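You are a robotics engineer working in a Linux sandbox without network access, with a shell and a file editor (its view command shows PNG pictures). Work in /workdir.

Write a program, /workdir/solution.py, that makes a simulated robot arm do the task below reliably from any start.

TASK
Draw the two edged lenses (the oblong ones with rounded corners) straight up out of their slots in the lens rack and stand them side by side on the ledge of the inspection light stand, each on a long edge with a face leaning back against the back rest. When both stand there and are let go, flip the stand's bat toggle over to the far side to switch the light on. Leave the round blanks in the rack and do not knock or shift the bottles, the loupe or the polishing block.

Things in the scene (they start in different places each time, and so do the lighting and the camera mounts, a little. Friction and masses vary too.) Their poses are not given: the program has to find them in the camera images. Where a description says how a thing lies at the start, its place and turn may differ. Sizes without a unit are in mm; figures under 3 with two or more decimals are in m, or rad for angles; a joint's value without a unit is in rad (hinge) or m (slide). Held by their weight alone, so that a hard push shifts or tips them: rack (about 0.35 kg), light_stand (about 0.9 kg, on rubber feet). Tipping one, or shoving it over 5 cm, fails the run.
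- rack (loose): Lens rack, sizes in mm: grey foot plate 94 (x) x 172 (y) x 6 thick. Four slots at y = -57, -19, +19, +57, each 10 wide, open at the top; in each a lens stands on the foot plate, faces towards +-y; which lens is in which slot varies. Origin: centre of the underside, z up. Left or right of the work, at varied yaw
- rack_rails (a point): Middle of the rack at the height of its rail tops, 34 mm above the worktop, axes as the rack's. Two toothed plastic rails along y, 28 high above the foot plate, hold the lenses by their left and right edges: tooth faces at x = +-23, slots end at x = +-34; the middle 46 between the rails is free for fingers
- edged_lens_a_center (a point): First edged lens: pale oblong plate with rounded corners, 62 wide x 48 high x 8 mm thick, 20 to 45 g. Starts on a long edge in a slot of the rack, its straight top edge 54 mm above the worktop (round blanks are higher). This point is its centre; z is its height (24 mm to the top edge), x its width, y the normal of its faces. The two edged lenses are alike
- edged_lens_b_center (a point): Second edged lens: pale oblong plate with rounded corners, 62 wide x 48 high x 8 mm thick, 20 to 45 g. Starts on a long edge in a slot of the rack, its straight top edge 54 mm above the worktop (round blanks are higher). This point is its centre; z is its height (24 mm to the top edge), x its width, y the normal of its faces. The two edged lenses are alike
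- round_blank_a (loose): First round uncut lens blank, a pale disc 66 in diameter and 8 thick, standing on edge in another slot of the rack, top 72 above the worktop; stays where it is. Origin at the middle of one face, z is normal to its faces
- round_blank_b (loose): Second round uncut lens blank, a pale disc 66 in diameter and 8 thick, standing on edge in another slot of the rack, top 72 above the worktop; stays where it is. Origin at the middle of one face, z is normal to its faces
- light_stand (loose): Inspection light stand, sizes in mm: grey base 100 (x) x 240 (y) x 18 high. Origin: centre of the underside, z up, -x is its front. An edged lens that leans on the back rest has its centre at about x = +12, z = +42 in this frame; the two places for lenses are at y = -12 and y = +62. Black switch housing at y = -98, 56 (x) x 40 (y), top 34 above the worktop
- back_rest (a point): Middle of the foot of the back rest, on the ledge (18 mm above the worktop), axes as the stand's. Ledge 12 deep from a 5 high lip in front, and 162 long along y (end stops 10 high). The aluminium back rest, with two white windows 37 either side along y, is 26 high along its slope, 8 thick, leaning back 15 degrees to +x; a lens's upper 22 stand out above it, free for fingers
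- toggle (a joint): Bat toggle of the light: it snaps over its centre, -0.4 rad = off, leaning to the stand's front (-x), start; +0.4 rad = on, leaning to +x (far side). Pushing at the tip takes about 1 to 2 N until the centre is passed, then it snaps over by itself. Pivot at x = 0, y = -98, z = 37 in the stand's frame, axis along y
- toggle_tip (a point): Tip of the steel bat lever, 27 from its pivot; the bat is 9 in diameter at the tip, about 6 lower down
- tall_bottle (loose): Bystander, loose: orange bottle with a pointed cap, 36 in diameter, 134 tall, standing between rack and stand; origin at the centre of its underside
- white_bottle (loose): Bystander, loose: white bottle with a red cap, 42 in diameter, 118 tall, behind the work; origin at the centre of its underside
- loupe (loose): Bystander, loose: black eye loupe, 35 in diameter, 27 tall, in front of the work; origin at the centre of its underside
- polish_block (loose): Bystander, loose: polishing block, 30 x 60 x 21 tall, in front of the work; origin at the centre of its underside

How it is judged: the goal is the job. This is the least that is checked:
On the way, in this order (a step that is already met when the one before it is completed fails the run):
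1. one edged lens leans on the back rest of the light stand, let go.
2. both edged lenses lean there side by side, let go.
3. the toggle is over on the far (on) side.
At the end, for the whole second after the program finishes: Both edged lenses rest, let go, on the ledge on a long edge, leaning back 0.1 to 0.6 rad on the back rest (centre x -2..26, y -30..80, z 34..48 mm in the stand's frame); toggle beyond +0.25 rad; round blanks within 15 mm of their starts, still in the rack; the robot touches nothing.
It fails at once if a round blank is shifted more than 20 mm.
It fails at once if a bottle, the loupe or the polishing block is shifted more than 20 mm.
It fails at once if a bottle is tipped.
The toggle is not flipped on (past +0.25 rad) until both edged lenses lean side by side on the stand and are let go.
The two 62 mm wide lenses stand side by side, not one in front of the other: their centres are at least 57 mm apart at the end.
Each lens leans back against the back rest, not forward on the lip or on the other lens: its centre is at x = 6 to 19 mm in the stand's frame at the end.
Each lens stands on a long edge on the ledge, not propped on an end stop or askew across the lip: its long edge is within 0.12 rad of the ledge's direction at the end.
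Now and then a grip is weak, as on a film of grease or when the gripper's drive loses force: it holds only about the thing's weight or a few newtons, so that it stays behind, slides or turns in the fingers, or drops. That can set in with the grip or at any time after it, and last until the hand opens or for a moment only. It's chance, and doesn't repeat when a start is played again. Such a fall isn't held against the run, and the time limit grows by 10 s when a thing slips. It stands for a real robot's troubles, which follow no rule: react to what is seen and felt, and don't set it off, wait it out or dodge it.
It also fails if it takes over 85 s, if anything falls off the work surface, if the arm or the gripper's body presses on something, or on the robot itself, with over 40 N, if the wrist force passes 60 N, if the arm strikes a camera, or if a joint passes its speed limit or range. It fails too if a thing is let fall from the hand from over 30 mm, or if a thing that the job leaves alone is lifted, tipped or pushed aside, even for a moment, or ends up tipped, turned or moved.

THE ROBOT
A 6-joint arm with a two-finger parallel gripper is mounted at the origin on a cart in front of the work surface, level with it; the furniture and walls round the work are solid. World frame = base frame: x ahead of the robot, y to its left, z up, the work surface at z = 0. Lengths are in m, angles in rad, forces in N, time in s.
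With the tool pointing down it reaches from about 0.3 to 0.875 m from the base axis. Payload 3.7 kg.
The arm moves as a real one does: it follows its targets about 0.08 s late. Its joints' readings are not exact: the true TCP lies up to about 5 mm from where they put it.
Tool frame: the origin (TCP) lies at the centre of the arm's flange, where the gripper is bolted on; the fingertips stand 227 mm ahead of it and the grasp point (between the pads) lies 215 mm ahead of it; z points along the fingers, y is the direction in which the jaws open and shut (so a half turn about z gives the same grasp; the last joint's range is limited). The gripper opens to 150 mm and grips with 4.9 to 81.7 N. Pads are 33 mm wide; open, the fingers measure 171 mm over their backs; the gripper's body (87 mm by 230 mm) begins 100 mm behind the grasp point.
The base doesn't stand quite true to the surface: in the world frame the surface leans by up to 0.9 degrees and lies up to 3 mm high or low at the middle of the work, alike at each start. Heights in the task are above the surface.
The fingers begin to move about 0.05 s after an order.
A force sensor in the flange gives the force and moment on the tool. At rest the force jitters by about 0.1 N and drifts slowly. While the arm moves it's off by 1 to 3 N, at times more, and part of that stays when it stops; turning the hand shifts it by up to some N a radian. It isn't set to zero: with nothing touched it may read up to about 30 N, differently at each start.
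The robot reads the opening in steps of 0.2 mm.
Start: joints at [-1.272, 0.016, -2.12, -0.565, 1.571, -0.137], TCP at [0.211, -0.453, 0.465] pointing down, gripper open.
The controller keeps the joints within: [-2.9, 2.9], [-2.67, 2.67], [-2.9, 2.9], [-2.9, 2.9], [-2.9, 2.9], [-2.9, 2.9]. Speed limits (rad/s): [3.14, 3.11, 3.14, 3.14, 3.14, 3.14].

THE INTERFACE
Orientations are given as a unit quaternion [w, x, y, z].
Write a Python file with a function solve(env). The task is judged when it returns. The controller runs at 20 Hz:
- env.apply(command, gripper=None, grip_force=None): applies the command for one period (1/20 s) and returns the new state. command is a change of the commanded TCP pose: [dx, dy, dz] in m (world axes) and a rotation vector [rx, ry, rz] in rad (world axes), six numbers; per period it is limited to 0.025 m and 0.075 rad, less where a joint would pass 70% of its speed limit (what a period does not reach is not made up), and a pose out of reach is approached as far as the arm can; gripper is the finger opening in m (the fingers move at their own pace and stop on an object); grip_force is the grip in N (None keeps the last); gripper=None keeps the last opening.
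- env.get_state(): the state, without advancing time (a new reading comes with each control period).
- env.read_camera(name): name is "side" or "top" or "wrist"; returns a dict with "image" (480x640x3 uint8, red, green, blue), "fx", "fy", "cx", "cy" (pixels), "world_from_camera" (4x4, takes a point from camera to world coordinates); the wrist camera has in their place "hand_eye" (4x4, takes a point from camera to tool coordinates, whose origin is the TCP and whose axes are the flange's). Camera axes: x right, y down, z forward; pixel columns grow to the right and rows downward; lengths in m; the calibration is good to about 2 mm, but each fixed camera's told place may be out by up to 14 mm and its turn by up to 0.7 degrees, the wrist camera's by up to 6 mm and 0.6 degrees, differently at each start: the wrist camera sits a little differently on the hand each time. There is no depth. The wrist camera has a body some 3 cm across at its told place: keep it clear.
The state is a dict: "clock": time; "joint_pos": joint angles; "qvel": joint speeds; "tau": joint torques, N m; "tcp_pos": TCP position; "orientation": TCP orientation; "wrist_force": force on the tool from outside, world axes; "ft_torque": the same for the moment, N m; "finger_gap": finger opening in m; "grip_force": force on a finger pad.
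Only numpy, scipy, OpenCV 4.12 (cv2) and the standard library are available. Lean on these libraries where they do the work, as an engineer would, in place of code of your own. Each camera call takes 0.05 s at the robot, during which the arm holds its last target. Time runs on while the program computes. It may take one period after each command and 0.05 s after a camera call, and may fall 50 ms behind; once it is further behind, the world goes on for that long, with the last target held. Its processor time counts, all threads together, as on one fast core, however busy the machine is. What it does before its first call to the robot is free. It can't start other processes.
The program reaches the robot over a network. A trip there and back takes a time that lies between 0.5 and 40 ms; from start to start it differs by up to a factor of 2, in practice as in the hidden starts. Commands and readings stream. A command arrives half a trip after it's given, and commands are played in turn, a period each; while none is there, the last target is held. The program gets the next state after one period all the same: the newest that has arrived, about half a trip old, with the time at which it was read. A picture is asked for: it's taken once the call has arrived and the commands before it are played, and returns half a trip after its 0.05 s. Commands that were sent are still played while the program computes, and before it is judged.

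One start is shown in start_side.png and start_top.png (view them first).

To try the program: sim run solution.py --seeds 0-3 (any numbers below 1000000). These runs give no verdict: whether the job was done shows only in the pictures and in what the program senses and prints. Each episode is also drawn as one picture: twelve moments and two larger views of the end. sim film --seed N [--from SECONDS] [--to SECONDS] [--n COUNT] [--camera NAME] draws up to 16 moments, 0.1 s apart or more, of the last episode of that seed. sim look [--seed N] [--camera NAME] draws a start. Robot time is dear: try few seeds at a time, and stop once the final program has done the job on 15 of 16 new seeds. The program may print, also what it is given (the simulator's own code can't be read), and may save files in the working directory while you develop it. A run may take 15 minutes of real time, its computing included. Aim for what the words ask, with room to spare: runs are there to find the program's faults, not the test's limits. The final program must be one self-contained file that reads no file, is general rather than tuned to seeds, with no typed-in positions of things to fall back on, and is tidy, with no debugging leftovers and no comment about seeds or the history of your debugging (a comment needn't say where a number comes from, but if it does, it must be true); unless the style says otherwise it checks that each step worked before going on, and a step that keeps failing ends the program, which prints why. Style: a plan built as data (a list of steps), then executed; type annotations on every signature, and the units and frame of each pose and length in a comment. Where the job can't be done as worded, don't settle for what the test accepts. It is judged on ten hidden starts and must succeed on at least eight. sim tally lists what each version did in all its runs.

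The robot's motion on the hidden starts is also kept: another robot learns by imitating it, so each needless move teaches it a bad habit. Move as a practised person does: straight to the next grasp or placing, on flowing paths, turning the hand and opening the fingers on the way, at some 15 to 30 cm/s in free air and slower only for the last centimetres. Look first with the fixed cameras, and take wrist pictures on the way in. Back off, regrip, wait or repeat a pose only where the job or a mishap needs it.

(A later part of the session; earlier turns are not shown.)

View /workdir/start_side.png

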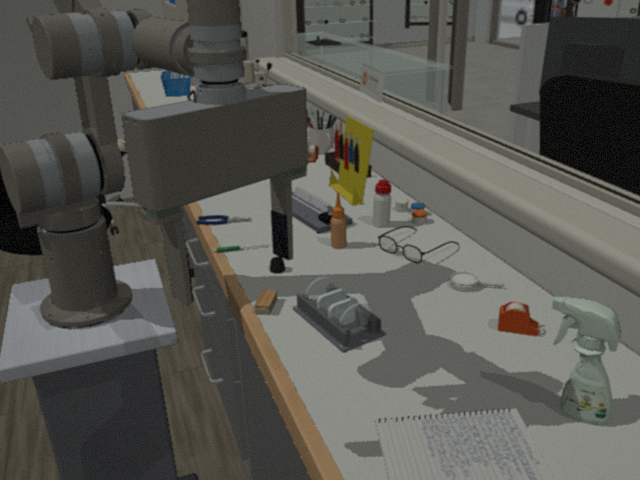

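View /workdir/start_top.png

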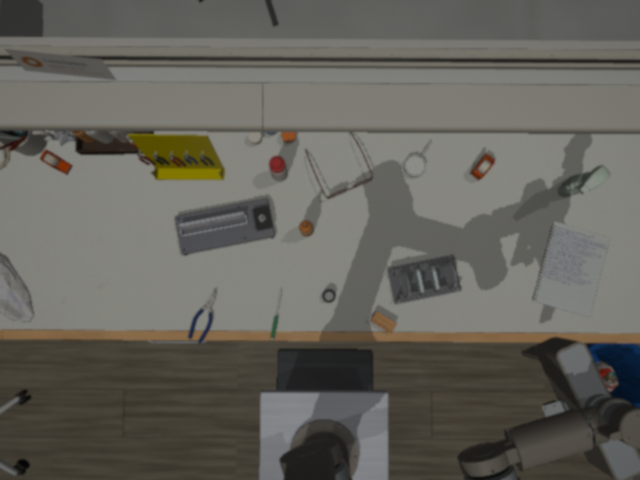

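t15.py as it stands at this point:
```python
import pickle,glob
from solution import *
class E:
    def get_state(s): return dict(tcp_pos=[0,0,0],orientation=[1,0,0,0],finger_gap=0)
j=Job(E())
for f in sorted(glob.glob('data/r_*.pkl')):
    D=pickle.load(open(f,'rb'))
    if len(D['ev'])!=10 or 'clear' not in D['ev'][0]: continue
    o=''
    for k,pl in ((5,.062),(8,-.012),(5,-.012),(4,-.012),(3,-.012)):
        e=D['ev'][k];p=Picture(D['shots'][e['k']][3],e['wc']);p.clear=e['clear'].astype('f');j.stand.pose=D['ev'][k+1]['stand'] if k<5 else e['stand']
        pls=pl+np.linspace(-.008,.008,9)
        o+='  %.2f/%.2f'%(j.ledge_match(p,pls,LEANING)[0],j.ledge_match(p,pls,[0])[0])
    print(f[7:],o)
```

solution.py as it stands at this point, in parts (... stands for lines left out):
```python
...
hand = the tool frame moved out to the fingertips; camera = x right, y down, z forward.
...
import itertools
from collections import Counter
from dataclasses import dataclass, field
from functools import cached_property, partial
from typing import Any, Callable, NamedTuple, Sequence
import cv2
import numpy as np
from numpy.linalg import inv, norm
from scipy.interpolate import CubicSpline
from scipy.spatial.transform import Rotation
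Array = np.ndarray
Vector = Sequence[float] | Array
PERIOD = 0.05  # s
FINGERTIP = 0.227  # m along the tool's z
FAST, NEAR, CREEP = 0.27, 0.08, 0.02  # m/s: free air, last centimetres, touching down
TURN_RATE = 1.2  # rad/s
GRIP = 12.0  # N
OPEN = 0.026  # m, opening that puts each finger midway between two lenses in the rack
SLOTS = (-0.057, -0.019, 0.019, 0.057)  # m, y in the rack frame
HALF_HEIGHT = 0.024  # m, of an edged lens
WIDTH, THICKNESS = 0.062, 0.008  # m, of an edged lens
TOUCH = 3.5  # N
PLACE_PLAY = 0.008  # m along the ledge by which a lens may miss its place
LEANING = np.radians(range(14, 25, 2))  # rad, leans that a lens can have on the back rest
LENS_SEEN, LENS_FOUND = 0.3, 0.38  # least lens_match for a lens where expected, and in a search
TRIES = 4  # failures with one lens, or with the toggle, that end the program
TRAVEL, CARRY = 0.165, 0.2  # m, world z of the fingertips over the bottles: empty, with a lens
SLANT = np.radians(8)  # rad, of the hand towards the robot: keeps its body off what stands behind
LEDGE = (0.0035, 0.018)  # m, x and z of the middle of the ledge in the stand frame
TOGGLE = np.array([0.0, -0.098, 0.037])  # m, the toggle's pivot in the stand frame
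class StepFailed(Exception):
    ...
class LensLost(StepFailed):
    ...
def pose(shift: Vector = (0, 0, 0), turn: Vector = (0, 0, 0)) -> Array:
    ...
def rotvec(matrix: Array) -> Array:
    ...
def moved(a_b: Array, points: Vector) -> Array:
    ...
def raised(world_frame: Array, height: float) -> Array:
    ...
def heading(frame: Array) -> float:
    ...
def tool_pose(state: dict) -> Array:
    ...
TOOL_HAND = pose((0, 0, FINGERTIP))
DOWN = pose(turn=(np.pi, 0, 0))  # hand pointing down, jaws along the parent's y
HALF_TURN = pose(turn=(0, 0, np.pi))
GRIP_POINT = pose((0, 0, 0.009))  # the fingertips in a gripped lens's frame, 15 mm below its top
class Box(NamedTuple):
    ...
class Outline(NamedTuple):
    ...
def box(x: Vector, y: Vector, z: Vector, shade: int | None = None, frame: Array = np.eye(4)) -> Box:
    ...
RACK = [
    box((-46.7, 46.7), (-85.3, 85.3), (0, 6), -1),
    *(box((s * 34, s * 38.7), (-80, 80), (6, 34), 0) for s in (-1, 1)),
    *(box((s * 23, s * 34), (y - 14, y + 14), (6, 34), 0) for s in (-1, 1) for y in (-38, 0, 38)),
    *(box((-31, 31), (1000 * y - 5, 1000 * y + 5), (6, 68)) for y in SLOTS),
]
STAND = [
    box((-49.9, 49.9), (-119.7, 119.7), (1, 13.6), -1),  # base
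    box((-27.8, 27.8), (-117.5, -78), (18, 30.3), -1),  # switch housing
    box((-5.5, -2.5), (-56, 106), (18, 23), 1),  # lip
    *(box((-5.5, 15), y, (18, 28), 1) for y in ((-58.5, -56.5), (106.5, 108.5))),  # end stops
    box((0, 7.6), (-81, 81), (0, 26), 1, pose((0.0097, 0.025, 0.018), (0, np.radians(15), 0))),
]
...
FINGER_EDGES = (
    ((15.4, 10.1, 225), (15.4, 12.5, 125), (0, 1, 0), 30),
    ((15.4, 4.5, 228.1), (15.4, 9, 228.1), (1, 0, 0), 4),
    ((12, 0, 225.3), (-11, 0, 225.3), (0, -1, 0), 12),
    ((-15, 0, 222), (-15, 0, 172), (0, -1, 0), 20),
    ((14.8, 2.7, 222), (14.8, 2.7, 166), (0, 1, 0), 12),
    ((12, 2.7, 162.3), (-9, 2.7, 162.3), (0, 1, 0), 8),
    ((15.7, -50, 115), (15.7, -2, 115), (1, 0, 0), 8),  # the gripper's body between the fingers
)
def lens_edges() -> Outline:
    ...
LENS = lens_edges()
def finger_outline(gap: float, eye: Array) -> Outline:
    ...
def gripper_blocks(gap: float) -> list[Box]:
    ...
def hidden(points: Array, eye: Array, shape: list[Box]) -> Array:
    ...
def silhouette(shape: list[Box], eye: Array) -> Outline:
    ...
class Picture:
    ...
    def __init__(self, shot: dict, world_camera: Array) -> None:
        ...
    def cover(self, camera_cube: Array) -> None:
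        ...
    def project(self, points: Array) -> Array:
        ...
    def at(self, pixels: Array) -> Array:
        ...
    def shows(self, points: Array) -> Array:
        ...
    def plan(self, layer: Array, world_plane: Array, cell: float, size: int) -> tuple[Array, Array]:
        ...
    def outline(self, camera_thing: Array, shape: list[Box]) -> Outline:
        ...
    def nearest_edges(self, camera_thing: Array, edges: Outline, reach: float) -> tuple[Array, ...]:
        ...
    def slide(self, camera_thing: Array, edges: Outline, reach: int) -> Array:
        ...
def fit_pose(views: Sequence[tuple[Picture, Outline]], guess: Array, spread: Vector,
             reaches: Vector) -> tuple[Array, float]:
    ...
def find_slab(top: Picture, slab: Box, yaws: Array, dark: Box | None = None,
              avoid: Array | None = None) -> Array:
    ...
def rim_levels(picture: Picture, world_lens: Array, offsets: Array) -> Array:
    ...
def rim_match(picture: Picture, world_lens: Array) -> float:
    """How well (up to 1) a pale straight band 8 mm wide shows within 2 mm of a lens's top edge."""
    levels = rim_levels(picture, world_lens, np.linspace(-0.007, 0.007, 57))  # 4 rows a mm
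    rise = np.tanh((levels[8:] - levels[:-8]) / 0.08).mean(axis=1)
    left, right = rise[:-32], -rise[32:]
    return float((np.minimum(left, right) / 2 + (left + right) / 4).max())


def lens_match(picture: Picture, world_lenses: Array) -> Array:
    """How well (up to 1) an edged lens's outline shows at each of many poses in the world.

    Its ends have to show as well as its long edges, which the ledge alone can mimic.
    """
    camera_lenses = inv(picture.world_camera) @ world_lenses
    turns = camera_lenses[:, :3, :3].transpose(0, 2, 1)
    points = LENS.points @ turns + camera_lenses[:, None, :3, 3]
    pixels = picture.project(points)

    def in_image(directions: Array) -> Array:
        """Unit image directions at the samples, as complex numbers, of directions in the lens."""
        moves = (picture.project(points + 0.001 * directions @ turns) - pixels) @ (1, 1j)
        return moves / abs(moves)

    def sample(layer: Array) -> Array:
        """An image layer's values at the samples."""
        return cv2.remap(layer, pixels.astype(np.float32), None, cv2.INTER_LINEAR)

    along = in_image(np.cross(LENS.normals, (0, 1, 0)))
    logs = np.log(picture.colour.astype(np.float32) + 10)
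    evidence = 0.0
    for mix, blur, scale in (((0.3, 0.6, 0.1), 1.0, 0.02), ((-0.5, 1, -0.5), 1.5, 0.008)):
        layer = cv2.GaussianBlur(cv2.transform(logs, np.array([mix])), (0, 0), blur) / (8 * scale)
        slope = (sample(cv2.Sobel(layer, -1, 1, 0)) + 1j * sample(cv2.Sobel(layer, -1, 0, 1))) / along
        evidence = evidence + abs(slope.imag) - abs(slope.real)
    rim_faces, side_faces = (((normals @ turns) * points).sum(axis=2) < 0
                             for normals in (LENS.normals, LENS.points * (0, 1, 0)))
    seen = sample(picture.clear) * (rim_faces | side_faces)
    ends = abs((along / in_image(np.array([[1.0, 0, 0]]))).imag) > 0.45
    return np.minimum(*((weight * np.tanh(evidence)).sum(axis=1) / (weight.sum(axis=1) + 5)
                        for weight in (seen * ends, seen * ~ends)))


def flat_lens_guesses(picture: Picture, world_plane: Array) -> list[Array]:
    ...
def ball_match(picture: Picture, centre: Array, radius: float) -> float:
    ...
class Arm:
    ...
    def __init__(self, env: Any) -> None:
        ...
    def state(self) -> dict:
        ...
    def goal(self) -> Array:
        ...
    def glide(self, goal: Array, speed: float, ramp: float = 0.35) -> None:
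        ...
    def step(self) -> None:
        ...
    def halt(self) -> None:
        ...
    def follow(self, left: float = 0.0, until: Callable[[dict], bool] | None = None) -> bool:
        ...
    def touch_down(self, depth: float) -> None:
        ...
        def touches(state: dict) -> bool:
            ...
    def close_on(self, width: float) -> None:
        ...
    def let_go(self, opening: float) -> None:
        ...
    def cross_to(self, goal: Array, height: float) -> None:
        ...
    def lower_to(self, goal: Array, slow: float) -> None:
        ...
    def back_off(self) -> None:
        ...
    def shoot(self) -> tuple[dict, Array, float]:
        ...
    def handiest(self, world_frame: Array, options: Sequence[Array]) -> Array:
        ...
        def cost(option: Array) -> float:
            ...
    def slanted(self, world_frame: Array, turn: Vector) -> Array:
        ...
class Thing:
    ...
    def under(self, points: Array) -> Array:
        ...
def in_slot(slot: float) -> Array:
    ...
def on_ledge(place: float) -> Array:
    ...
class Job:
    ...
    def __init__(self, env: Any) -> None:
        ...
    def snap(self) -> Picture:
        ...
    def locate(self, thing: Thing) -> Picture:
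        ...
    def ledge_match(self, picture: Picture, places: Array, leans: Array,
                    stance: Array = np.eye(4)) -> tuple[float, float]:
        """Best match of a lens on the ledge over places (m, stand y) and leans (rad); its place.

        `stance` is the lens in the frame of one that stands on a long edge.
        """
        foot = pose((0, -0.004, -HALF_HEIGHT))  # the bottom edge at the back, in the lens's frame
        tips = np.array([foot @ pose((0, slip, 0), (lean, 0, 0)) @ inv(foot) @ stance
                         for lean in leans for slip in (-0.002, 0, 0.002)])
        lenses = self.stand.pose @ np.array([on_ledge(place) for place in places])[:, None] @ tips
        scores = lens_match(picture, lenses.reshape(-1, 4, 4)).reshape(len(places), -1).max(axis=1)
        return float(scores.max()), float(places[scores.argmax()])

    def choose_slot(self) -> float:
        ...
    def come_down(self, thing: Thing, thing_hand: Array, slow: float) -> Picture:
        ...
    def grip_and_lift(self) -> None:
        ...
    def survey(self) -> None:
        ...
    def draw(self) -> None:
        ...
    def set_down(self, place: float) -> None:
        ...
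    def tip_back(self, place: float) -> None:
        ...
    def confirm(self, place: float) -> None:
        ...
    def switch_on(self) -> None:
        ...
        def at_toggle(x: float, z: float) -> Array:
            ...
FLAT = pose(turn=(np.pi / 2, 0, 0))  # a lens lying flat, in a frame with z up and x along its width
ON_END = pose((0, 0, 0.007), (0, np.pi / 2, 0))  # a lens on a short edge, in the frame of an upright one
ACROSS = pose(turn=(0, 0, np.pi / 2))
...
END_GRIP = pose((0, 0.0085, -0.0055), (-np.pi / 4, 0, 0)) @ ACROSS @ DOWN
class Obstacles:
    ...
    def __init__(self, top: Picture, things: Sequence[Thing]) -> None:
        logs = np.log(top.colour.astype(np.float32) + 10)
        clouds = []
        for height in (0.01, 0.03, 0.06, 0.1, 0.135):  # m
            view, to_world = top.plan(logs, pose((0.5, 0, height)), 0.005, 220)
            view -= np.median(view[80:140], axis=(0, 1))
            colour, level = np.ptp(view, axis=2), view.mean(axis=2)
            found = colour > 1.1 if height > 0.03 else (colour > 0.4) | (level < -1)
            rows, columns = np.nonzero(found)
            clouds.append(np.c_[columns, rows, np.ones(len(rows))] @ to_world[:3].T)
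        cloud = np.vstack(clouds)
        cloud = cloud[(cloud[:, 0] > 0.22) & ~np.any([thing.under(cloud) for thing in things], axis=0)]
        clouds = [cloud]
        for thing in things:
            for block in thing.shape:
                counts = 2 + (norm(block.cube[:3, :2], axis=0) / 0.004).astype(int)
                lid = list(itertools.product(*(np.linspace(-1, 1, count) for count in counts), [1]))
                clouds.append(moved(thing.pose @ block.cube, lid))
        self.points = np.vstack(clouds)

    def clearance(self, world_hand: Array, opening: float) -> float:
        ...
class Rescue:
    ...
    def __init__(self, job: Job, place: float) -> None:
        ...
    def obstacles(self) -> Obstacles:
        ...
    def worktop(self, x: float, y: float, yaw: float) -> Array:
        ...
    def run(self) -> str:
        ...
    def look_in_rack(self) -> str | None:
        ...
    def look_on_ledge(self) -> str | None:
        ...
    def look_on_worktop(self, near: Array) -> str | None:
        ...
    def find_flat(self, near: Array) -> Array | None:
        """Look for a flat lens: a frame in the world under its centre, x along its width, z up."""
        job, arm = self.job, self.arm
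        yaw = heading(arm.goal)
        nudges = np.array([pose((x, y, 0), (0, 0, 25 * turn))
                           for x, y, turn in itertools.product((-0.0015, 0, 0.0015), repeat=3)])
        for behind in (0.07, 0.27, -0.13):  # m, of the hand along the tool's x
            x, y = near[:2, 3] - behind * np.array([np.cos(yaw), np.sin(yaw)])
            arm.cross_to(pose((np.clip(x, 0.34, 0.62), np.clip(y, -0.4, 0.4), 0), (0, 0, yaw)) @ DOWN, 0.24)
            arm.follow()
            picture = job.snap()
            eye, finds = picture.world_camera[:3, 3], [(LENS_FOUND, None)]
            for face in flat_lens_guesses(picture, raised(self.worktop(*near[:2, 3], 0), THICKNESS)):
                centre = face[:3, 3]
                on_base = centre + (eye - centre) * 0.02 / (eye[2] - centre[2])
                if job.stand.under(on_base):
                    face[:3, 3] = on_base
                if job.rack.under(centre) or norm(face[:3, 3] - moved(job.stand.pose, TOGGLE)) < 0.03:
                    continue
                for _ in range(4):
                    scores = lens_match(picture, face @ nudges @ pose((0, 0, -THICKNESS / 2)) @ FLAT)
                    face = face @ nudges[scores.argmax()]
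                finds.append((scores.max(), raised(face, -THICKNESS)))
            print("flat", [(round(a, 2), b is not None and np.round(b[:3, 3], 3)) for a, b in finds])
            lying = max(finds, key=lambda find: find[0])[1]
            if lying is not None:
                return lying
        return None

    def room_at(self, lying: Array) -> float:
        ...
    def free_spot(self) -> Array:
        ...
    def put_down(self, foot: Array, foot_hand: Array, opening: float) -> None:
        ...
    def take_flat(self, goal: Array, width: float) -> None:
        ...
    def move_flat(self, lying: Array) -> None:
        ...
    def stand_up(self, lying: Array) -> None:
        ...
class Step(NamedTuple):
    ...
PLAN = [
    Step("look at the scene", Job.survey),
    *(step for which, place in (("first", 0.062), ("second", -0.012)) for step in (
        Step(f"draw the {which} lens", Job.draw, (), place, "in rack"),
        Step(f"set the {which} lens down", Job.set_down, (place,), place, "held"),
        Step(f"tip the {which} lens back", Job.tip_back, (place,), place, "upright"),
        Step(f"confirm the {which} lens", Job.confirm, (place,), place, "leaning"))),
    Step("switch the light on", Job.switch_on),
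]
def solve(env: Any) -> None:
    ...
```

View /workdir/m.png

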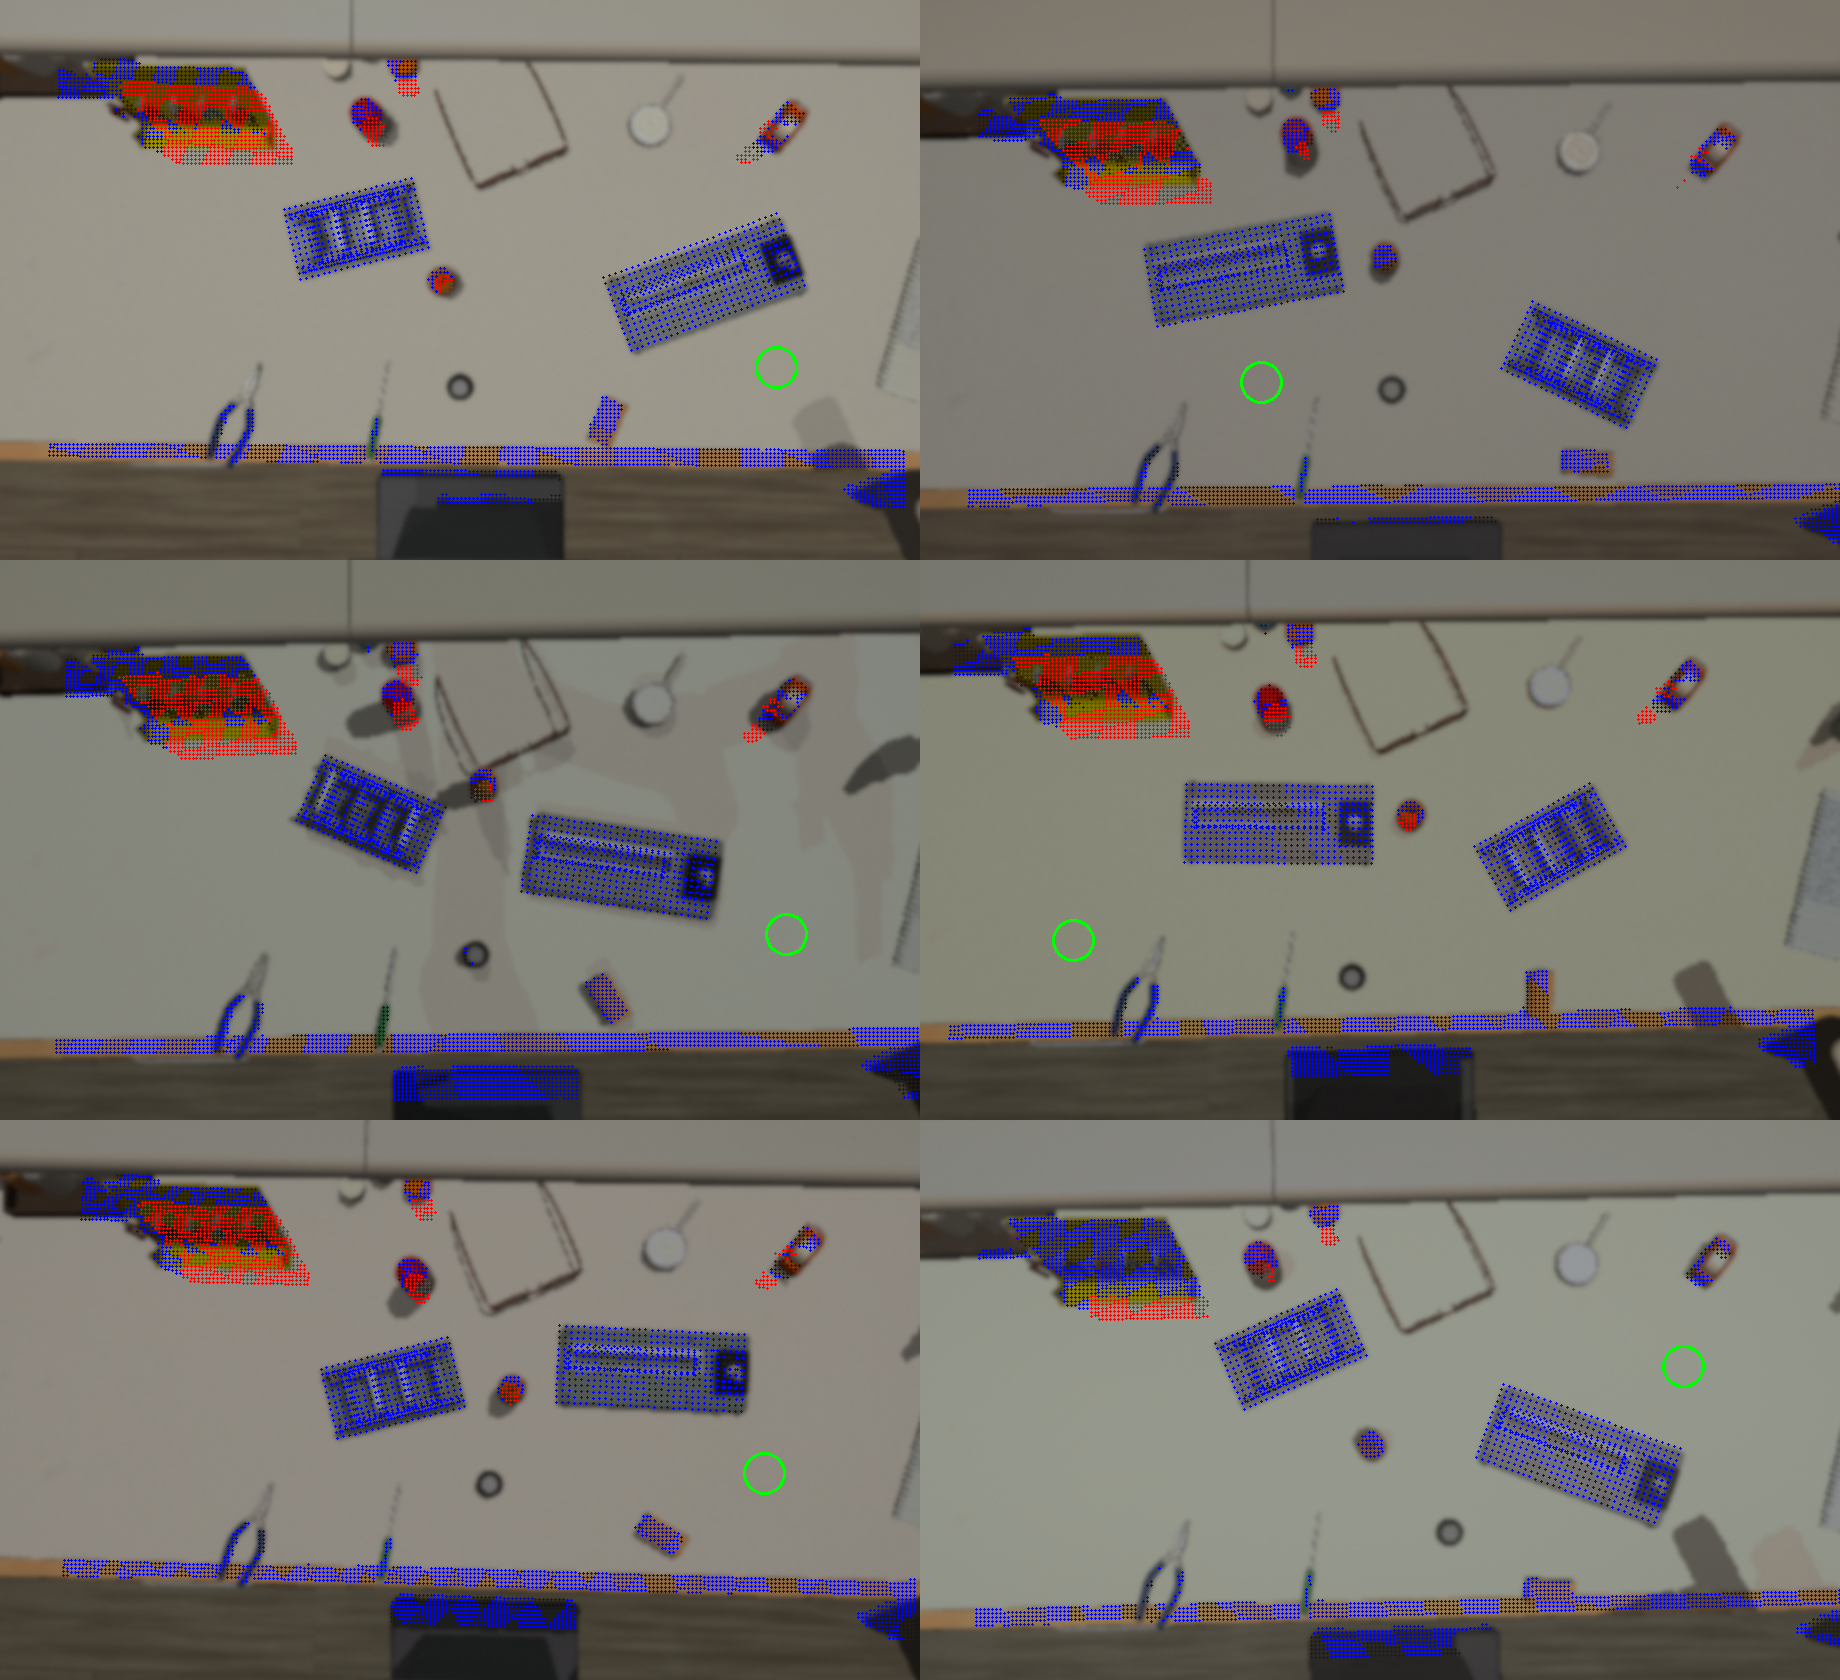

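```bash
cd /workdir; python3 - <<'E'
s=open('solution.py').read()
def rep(a,b):
    global s
    assert s.count(a)==1,a
    s=s.replace(a,b)
rep('''            found = colour > 1.1 if height > 0.03 else (colour > 0.4) | (level < -1)
''','''            thin_dark = cv2.morphologyEx(level, cv2.MORPH_BLACKHAT, np.ones((4, 4))) > 0.3
            found = colour > 0.8 if height > 0.03 else (colour > 0.35) | thin_dark
''')
rep('''def lens_match(picture: Picture, world_lenses: Array) -> Array:
    """How well (up to 1) an edged lens's outline shows at each of many poses in the world.

    Its ends have to show as well as its long edges, which the ledge alone can mimic.
''','''def lens_match(picture: Picture, world_lenses: Array, lengthwise: Vector = (1, 0, 0)) -> Array:
    """How well (up to 1) an edged lens's outline shows at each of many poses in the world.

    The edges that run `lengthwise` (a direction in the lens), which the ledge alone can mimic,
    are judged apart from the others, and the worse of the two counts.
''')
rep('''    seen = sample(picture.clear) * (rim_faces | side_faces)
    ends = abs((along / in_image(np.array([[1.0, 0, 0]]))).imag) > 0.45
    return np.minimum(*((weight * np.tanh(evidence)).sum(axis=1) / (weight.sum(axis=1) + 5)
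                        for weight in (seen * ends, seen * ~ends)))
''','''    facing, clear = rim_faces | side_faces, sample(picture.clear)
    crosswise = abs((along / in_image(np.array([lengthwise]))).imag) > 0.45
    return np.minimum(*((part * clear * np.tanh(evidence)).sum(axis=1)
                        / (np.maximum((part * clear).sum(axis=1), 0.7 * part.sum(axis=1)) + 5)
                        for part in (facing & crosswise, facing & ~crosswise)))
''')
rep('''        scores = lens_match(picture, lenses.reshape(-1, 4, 4)).reshape(len(places), -1).max(axis=1)
''','''        scores = lens_match(picture, lenses.reshape(-1, 4, 4), stance[0, :3])
        scores = scores.reshape(len(places), -1).max(axis=1)
''')
rep("[(LENS_FOUND, None)]","[(0.55, None)]")
rep('''                if job.rack.under(centre) or norm(face[:3, 3] - moved(job.stand.pose, TOGGLE)) < 0.03:
                    continue
''','''                was_there = norm(self.obstacles.clutter[:, :2] - face[:2, 3], axis=1) < 0.015
                if (job.rack.under(centre) or not 0.3 < centre[0] < 0.68 or was_there.sum() > 20
                        or norm(face[:3, 3] - moved(job.stand.pose, TOGGLE)) < 0.03):
                    continue
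''')
rep('''        cloud = cloud[(cloud[:, 0] > 0.22) & ~np.any([thing.under(cloud) for thing in things], axis=0)]
        clouds = [cloud]
''','''        modelled = np.any([thing.under(cloud) for thing in things], axis=0)
        self.clutter = cloud[(cloud[:, 0] > 0.25) & ~modelled]
        clouds = [self.clutter]
''')
open('solution.py','w').write(s)
E
python3 t16.py | sed 's/np.float64//g;s/array//g'; python3 t15.py; cat solution.py wrap.py hook.py > dev.py; echo "1.7 2.7" > data/hookq; for s in 207 209; do sim run dev.py --seeds $s | sed 's/np.float64//g;s/array//g'; done
```

```text
9218_78829 [[0.198, -0.022], [0.287, -0.024], [0.44, 0.004]]
flat [(0.55, False), ((0.48), ([ 0.471, -0.28 ,  0.016])), ((0.44), ([ 0.496, -0.336,  0.016])), ((0.31), ([ 0.431, -0.302, -0.004])), ((0.18), ([ 0.5  , -0.349,  0.016]))]
flat [(0.55, False), ((0.48), ([ 0.471, -0.28 ,  0.016])), ((0.44), ([ 0.496, -0.336,  0.016])), ((0.31), ([ 0.431, -0.302, -0.004])), ((0.18), ([ 0.5  , -0.349,  0.016]))]
flat [(0.55, False), ((0.48), ([ 0.471, -0.28 ,  0.016])), ((0.44), ([ 0.496, -0.336,  0.016])), ((0.31), ([ 0.431, -0.302, -0.004])), ((0.18), ([ 0.5  , -0.349,  0.016]))]
t 0.7935383319854736 0.5246326923370361 9986 [ 0.4        -0.39       -0.00465583] 0.02126829022363317
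7371_41143 [[0.13, -0.024], [0.26, -0.022], [0.087, -0.026]]
flat [(0.55, False), ((0.84), ([0.542, 0.214, 0.02 ])), ((0.44), ([0.551, 0.157, 0.02 ])), ((0.11), ([0.576, 0.29 , 0.02 ])), ((0.61), ([0.53 , 0.267, 0.02 ])), ((0.09), ([0.548, 0.172, 0.02 ]))]
t 0.2922344207763672 0.5140094757080078 9667 [0.43       0.36       0.00116868] 0.02521340021761024
lying [0.54195942 0.21370433 0.019544  ] 0.4240658503988659
4550_67440 [[0.219, 0.064], [0.587, 0.014], [0.651, 0.02]]
flat [(0.55, False), ((0.22), ([ 0.497, -0.138,  0.02 ]))]
flat [(0.55, False), ((0.22), ([ 0.497, -0.138,  0.02 ]))]
flat [(0.55, False), ((0.22), ([ 0.497, -0.138,  0.02 ]))]
t 0.6981987953186035 0.5689940452575684 10673 [ 0.43       -0.39       -0.00060717] 0.02690501788825575
4058_16944 [[0.34, -0.028], [0.363, -0.024], [0.333, -0.022]]
flat [(0.55, False), ((0.36), ([0.517, 0.081, 0.019]))]
flat [(0.55, False), ((0.36), ([0.517, 0.081, 0.019]))]
flat [(0.55, False), ((0.36), ([0.517, 0.081, 0.019]))]
t 0.7030661106109619 0.542670488357544 10110 [0.43       0.36       0.00285629] 0.02613058472074426
1899_12641 [[0.009, 0.078], [0.0, -0.032], [0.014, 0.076]]
flat [(0.55, False)]
flat [(0.55, False)]
flat [(0.55, False)]
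t 0.6760025024414062 0.5367295742034912 10194 [ 0.4        -0.33       -0.00382567] 0.025418405325257836
2979_9644 [[0.0, -0.032], [0.0, -0.032], [0.0, -0.032]]
flat [(0.55, False), ((0.49), ([ 0.431, -0.074, -0.002])), ((0.17), ([ 0.446, -0.023, -0.002])), ((0.3), ([ 0.645, -0.124, -0.002])), ((0.46), ([ 0.372, -0.06 , -0.002]))]
flat [(0.55, False), ((0.49), ([ 0.431, -0.074, -0.002])), ((0.17), ([ 0.446, -0.023, -0.002])), ((0.3), ([ 0.645, -0.124, -0.002])), ((0.46), ([ 0.372, -0.06 , -0.002]))]
flat [(0.55, False), ((0.49), ([ 0.431, -0.074, -0.002])), ((0.17), ([ 0.446, -0.023, -0.002])), ((0.3), ([ 0.645, -0.124, -0.002])), ((0.46), ([ 0.372, -0.06 , -0.002]))]
t 0.7712132930755615 0.49133777618408203 9052 [0.4        0.39       0.00301636] 0.02810504274376307
0941_96617.pkl   0.54/0.13  0.43/0.17  0.13/0.09  0.05/0.26  -0.04/0.40
1899_12641.pkl   0.56/0.12  0.59/0.15  0.00/0.00  0.00/0.00  0.00/0.00
2922_58508.pkl   0.61/0.15  0.49/0.14  0.09/0.00  0.00/0.00  0.00/0.00
2979_9644.pkl   0.58/0.17  0.60/0.12  0.02/0.00  0.00/0.00  0.00/0.00
3319_87564.pkl   0.56/0.15  0.55/0.13  0.05/0.00  0.00/0.00  0.00/0.00
4046_95902.pkl   0.62/0.10  0.60/0.13  0.20/0.11  0.09/0.27  0.00/0.13
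4058_16944.pkl   0.57/0.23  0.57/0.22  0.20/0.11  0.07/0.16  0.00/0.19
4229_14514.pkl   0.40/0.16  0.40/0.18  0.02/0.00  0.00/0.00  0.00/0.00
6642_48023.pkl   0.52/0.15  0.59/0.14  0.04/0.00  0.00/0.00  0.00/0.00
6909_58389.pkl   0.57/0.17  0.44/0.35  0.01/0.00  0.00/0.00  0.02/0.00
7371_41143.pkl   0.00/0.00  -0.06/0.07  0.00/0.00  -0.12/0.03  0.01/0.08
7970_98393.pkl   0.46/0.15  0.46/0.18  0.02/0.00  0.00/0.00  0.00/0.00
8925_10907.pkl   0.45/0.14  0.37/0.20  0.10/0.00  0.00/0.00  0.12/-0.02
9122_87193.pkl   0.47/0.11  0.62/0.19  0.19/0.06  0.06/0.38  -0.02/0.14
seed 207: ran (27.38 s, 1.88 s of it while the program computed)
  peaks (forces smoothed over 0.04 s; joint_speed as a share of its limit): {'wrist_N': 8.72, 'joint_speed': 0.47}
  printed:
    HOOK delay 1.7
      3.67 rack d=[1.9 1.6 3.6] r=[1. 2. 1.] agree=0.79
    Could not set the first lens down: the lens slipped out of the fingers.
         let go 6.40 [  5.1  95.8 202.5] dF 0.7
         ledge 6 [ 0.392 -0.022]
         ledge 1 [0.247 0.048]
         ledge 7 [0.102 0.056]
      9.28 light stand d=[-0.5 -0.7  5. ] r=[2. 3. 1.] agree=0.82
    Could not set the first lens down: there is no lens between the fingers.
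         let go 10.28 [  3.3 -22.5  51.4] dF -0.4
    flat [(0.55, False)]
    flat [(0.55, False), ((0.68), ([ 0.55 ,  0.017, -0.003])), ((0.69), ([ 0.496, -0.095,  0.017])), ((0.24), ([ 0.325,  0.059, -0.003])), ((0.11), ([ 0.324,  0.101, -0.003]))]
    Could not set the first lens down: there is no lens between the fingers.
         let go 17.82 [-34.2  86.9  19.1] dF -0.1
      20.54 light stand d=[ 3.4 12.   2.3] r=[ 2. -3. -3.] agree=0.65
         ledge 6 [0.056 0.072]
         ledge 1 [0.145 0.002]
         ledge 7 [ 0.06  -0.006]
    flat [(0.55, False), ((0.38), ([ 0.498, -0.082,  0.02 ]))]
    flat [(0.55, False), ((0.51), ([ 0.531, -0.204,  0.02 ]))]
    flat [(0.55, False), ((0.68), ([0.559, 0.026, 0.   ]))]
    Could not set the first lens down: there is no room for the fingers around the lens.
         let go 25.25 [-39.5 207.  240. ] dF -0.0
    Giving up.
    rims [1.0, 0.51, 0.72, 0.59, 0.47] merit [10.57  8.67  8.88 10.19]
    ODD GRIP [(10.12, 6.4, 0.0), (10.18, 2.3, 0.0)] [(17.72, 1.2, 0.0)] [(17.72, 1.2, 0.0)] 4
    saved 4550_30096 stand [ 0.513 -0.174] -0.16 rack [0.584 0.138] -0.4 q6max 2.22
seed 207 drawn, picture: /workdir/pics/film_32_207.png
1 run
seed 209: ran (11.57 s, 0.58 s of it while the program computed)
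  peaks (forces smoothed over 0.04 s; joint_speed as a share of its limit): {'wrist_N': 2.91, 'joint_speed': 0.42}
  printed:
    HOOK delay 2.7
    Could not set the first lens down: the lens slipped out of the fingers.
         let go 6.53 [  8.4  60.9 184. ] dF 0.6
         ledge 6 [ 0.152 -0.024]
         ledge 1 [ 0.256 -0.024]
         ledge 7 [ 0.119 -0.028]
    flat [(0.55, False), ((0.72), ([0.668, 0.233, 0.001])), ((0.42), ([0.529, 0.284, 0.021])), ((0.11), ([0.547, 0.191, 0.021])), ((0.05), ([0.536, 0.251, 0.021])), ((0.1), ([0.54 , 0.225, 0.021])), ((0.05), ([0.548, 0.178, 0.021]))]
    Could not set the first lens down: there is no room for the fingers around the lens.
         let go 9.28 [  5.3 129.2 240.7] dF 0.2
    Giving up.
    rims [-0.65, 1.0, 1.0, 0.55, 1.0] merit [ 8.02 10.73 10.75  9.11]
    saved 7371_72318 stand [0.572 0.203] 0.17 rack [ 0.447 -0.219] -0.46 q6max 1.83
seed 209 drawn, picture: /workdir/pics/film_33_209.png
1 run
```

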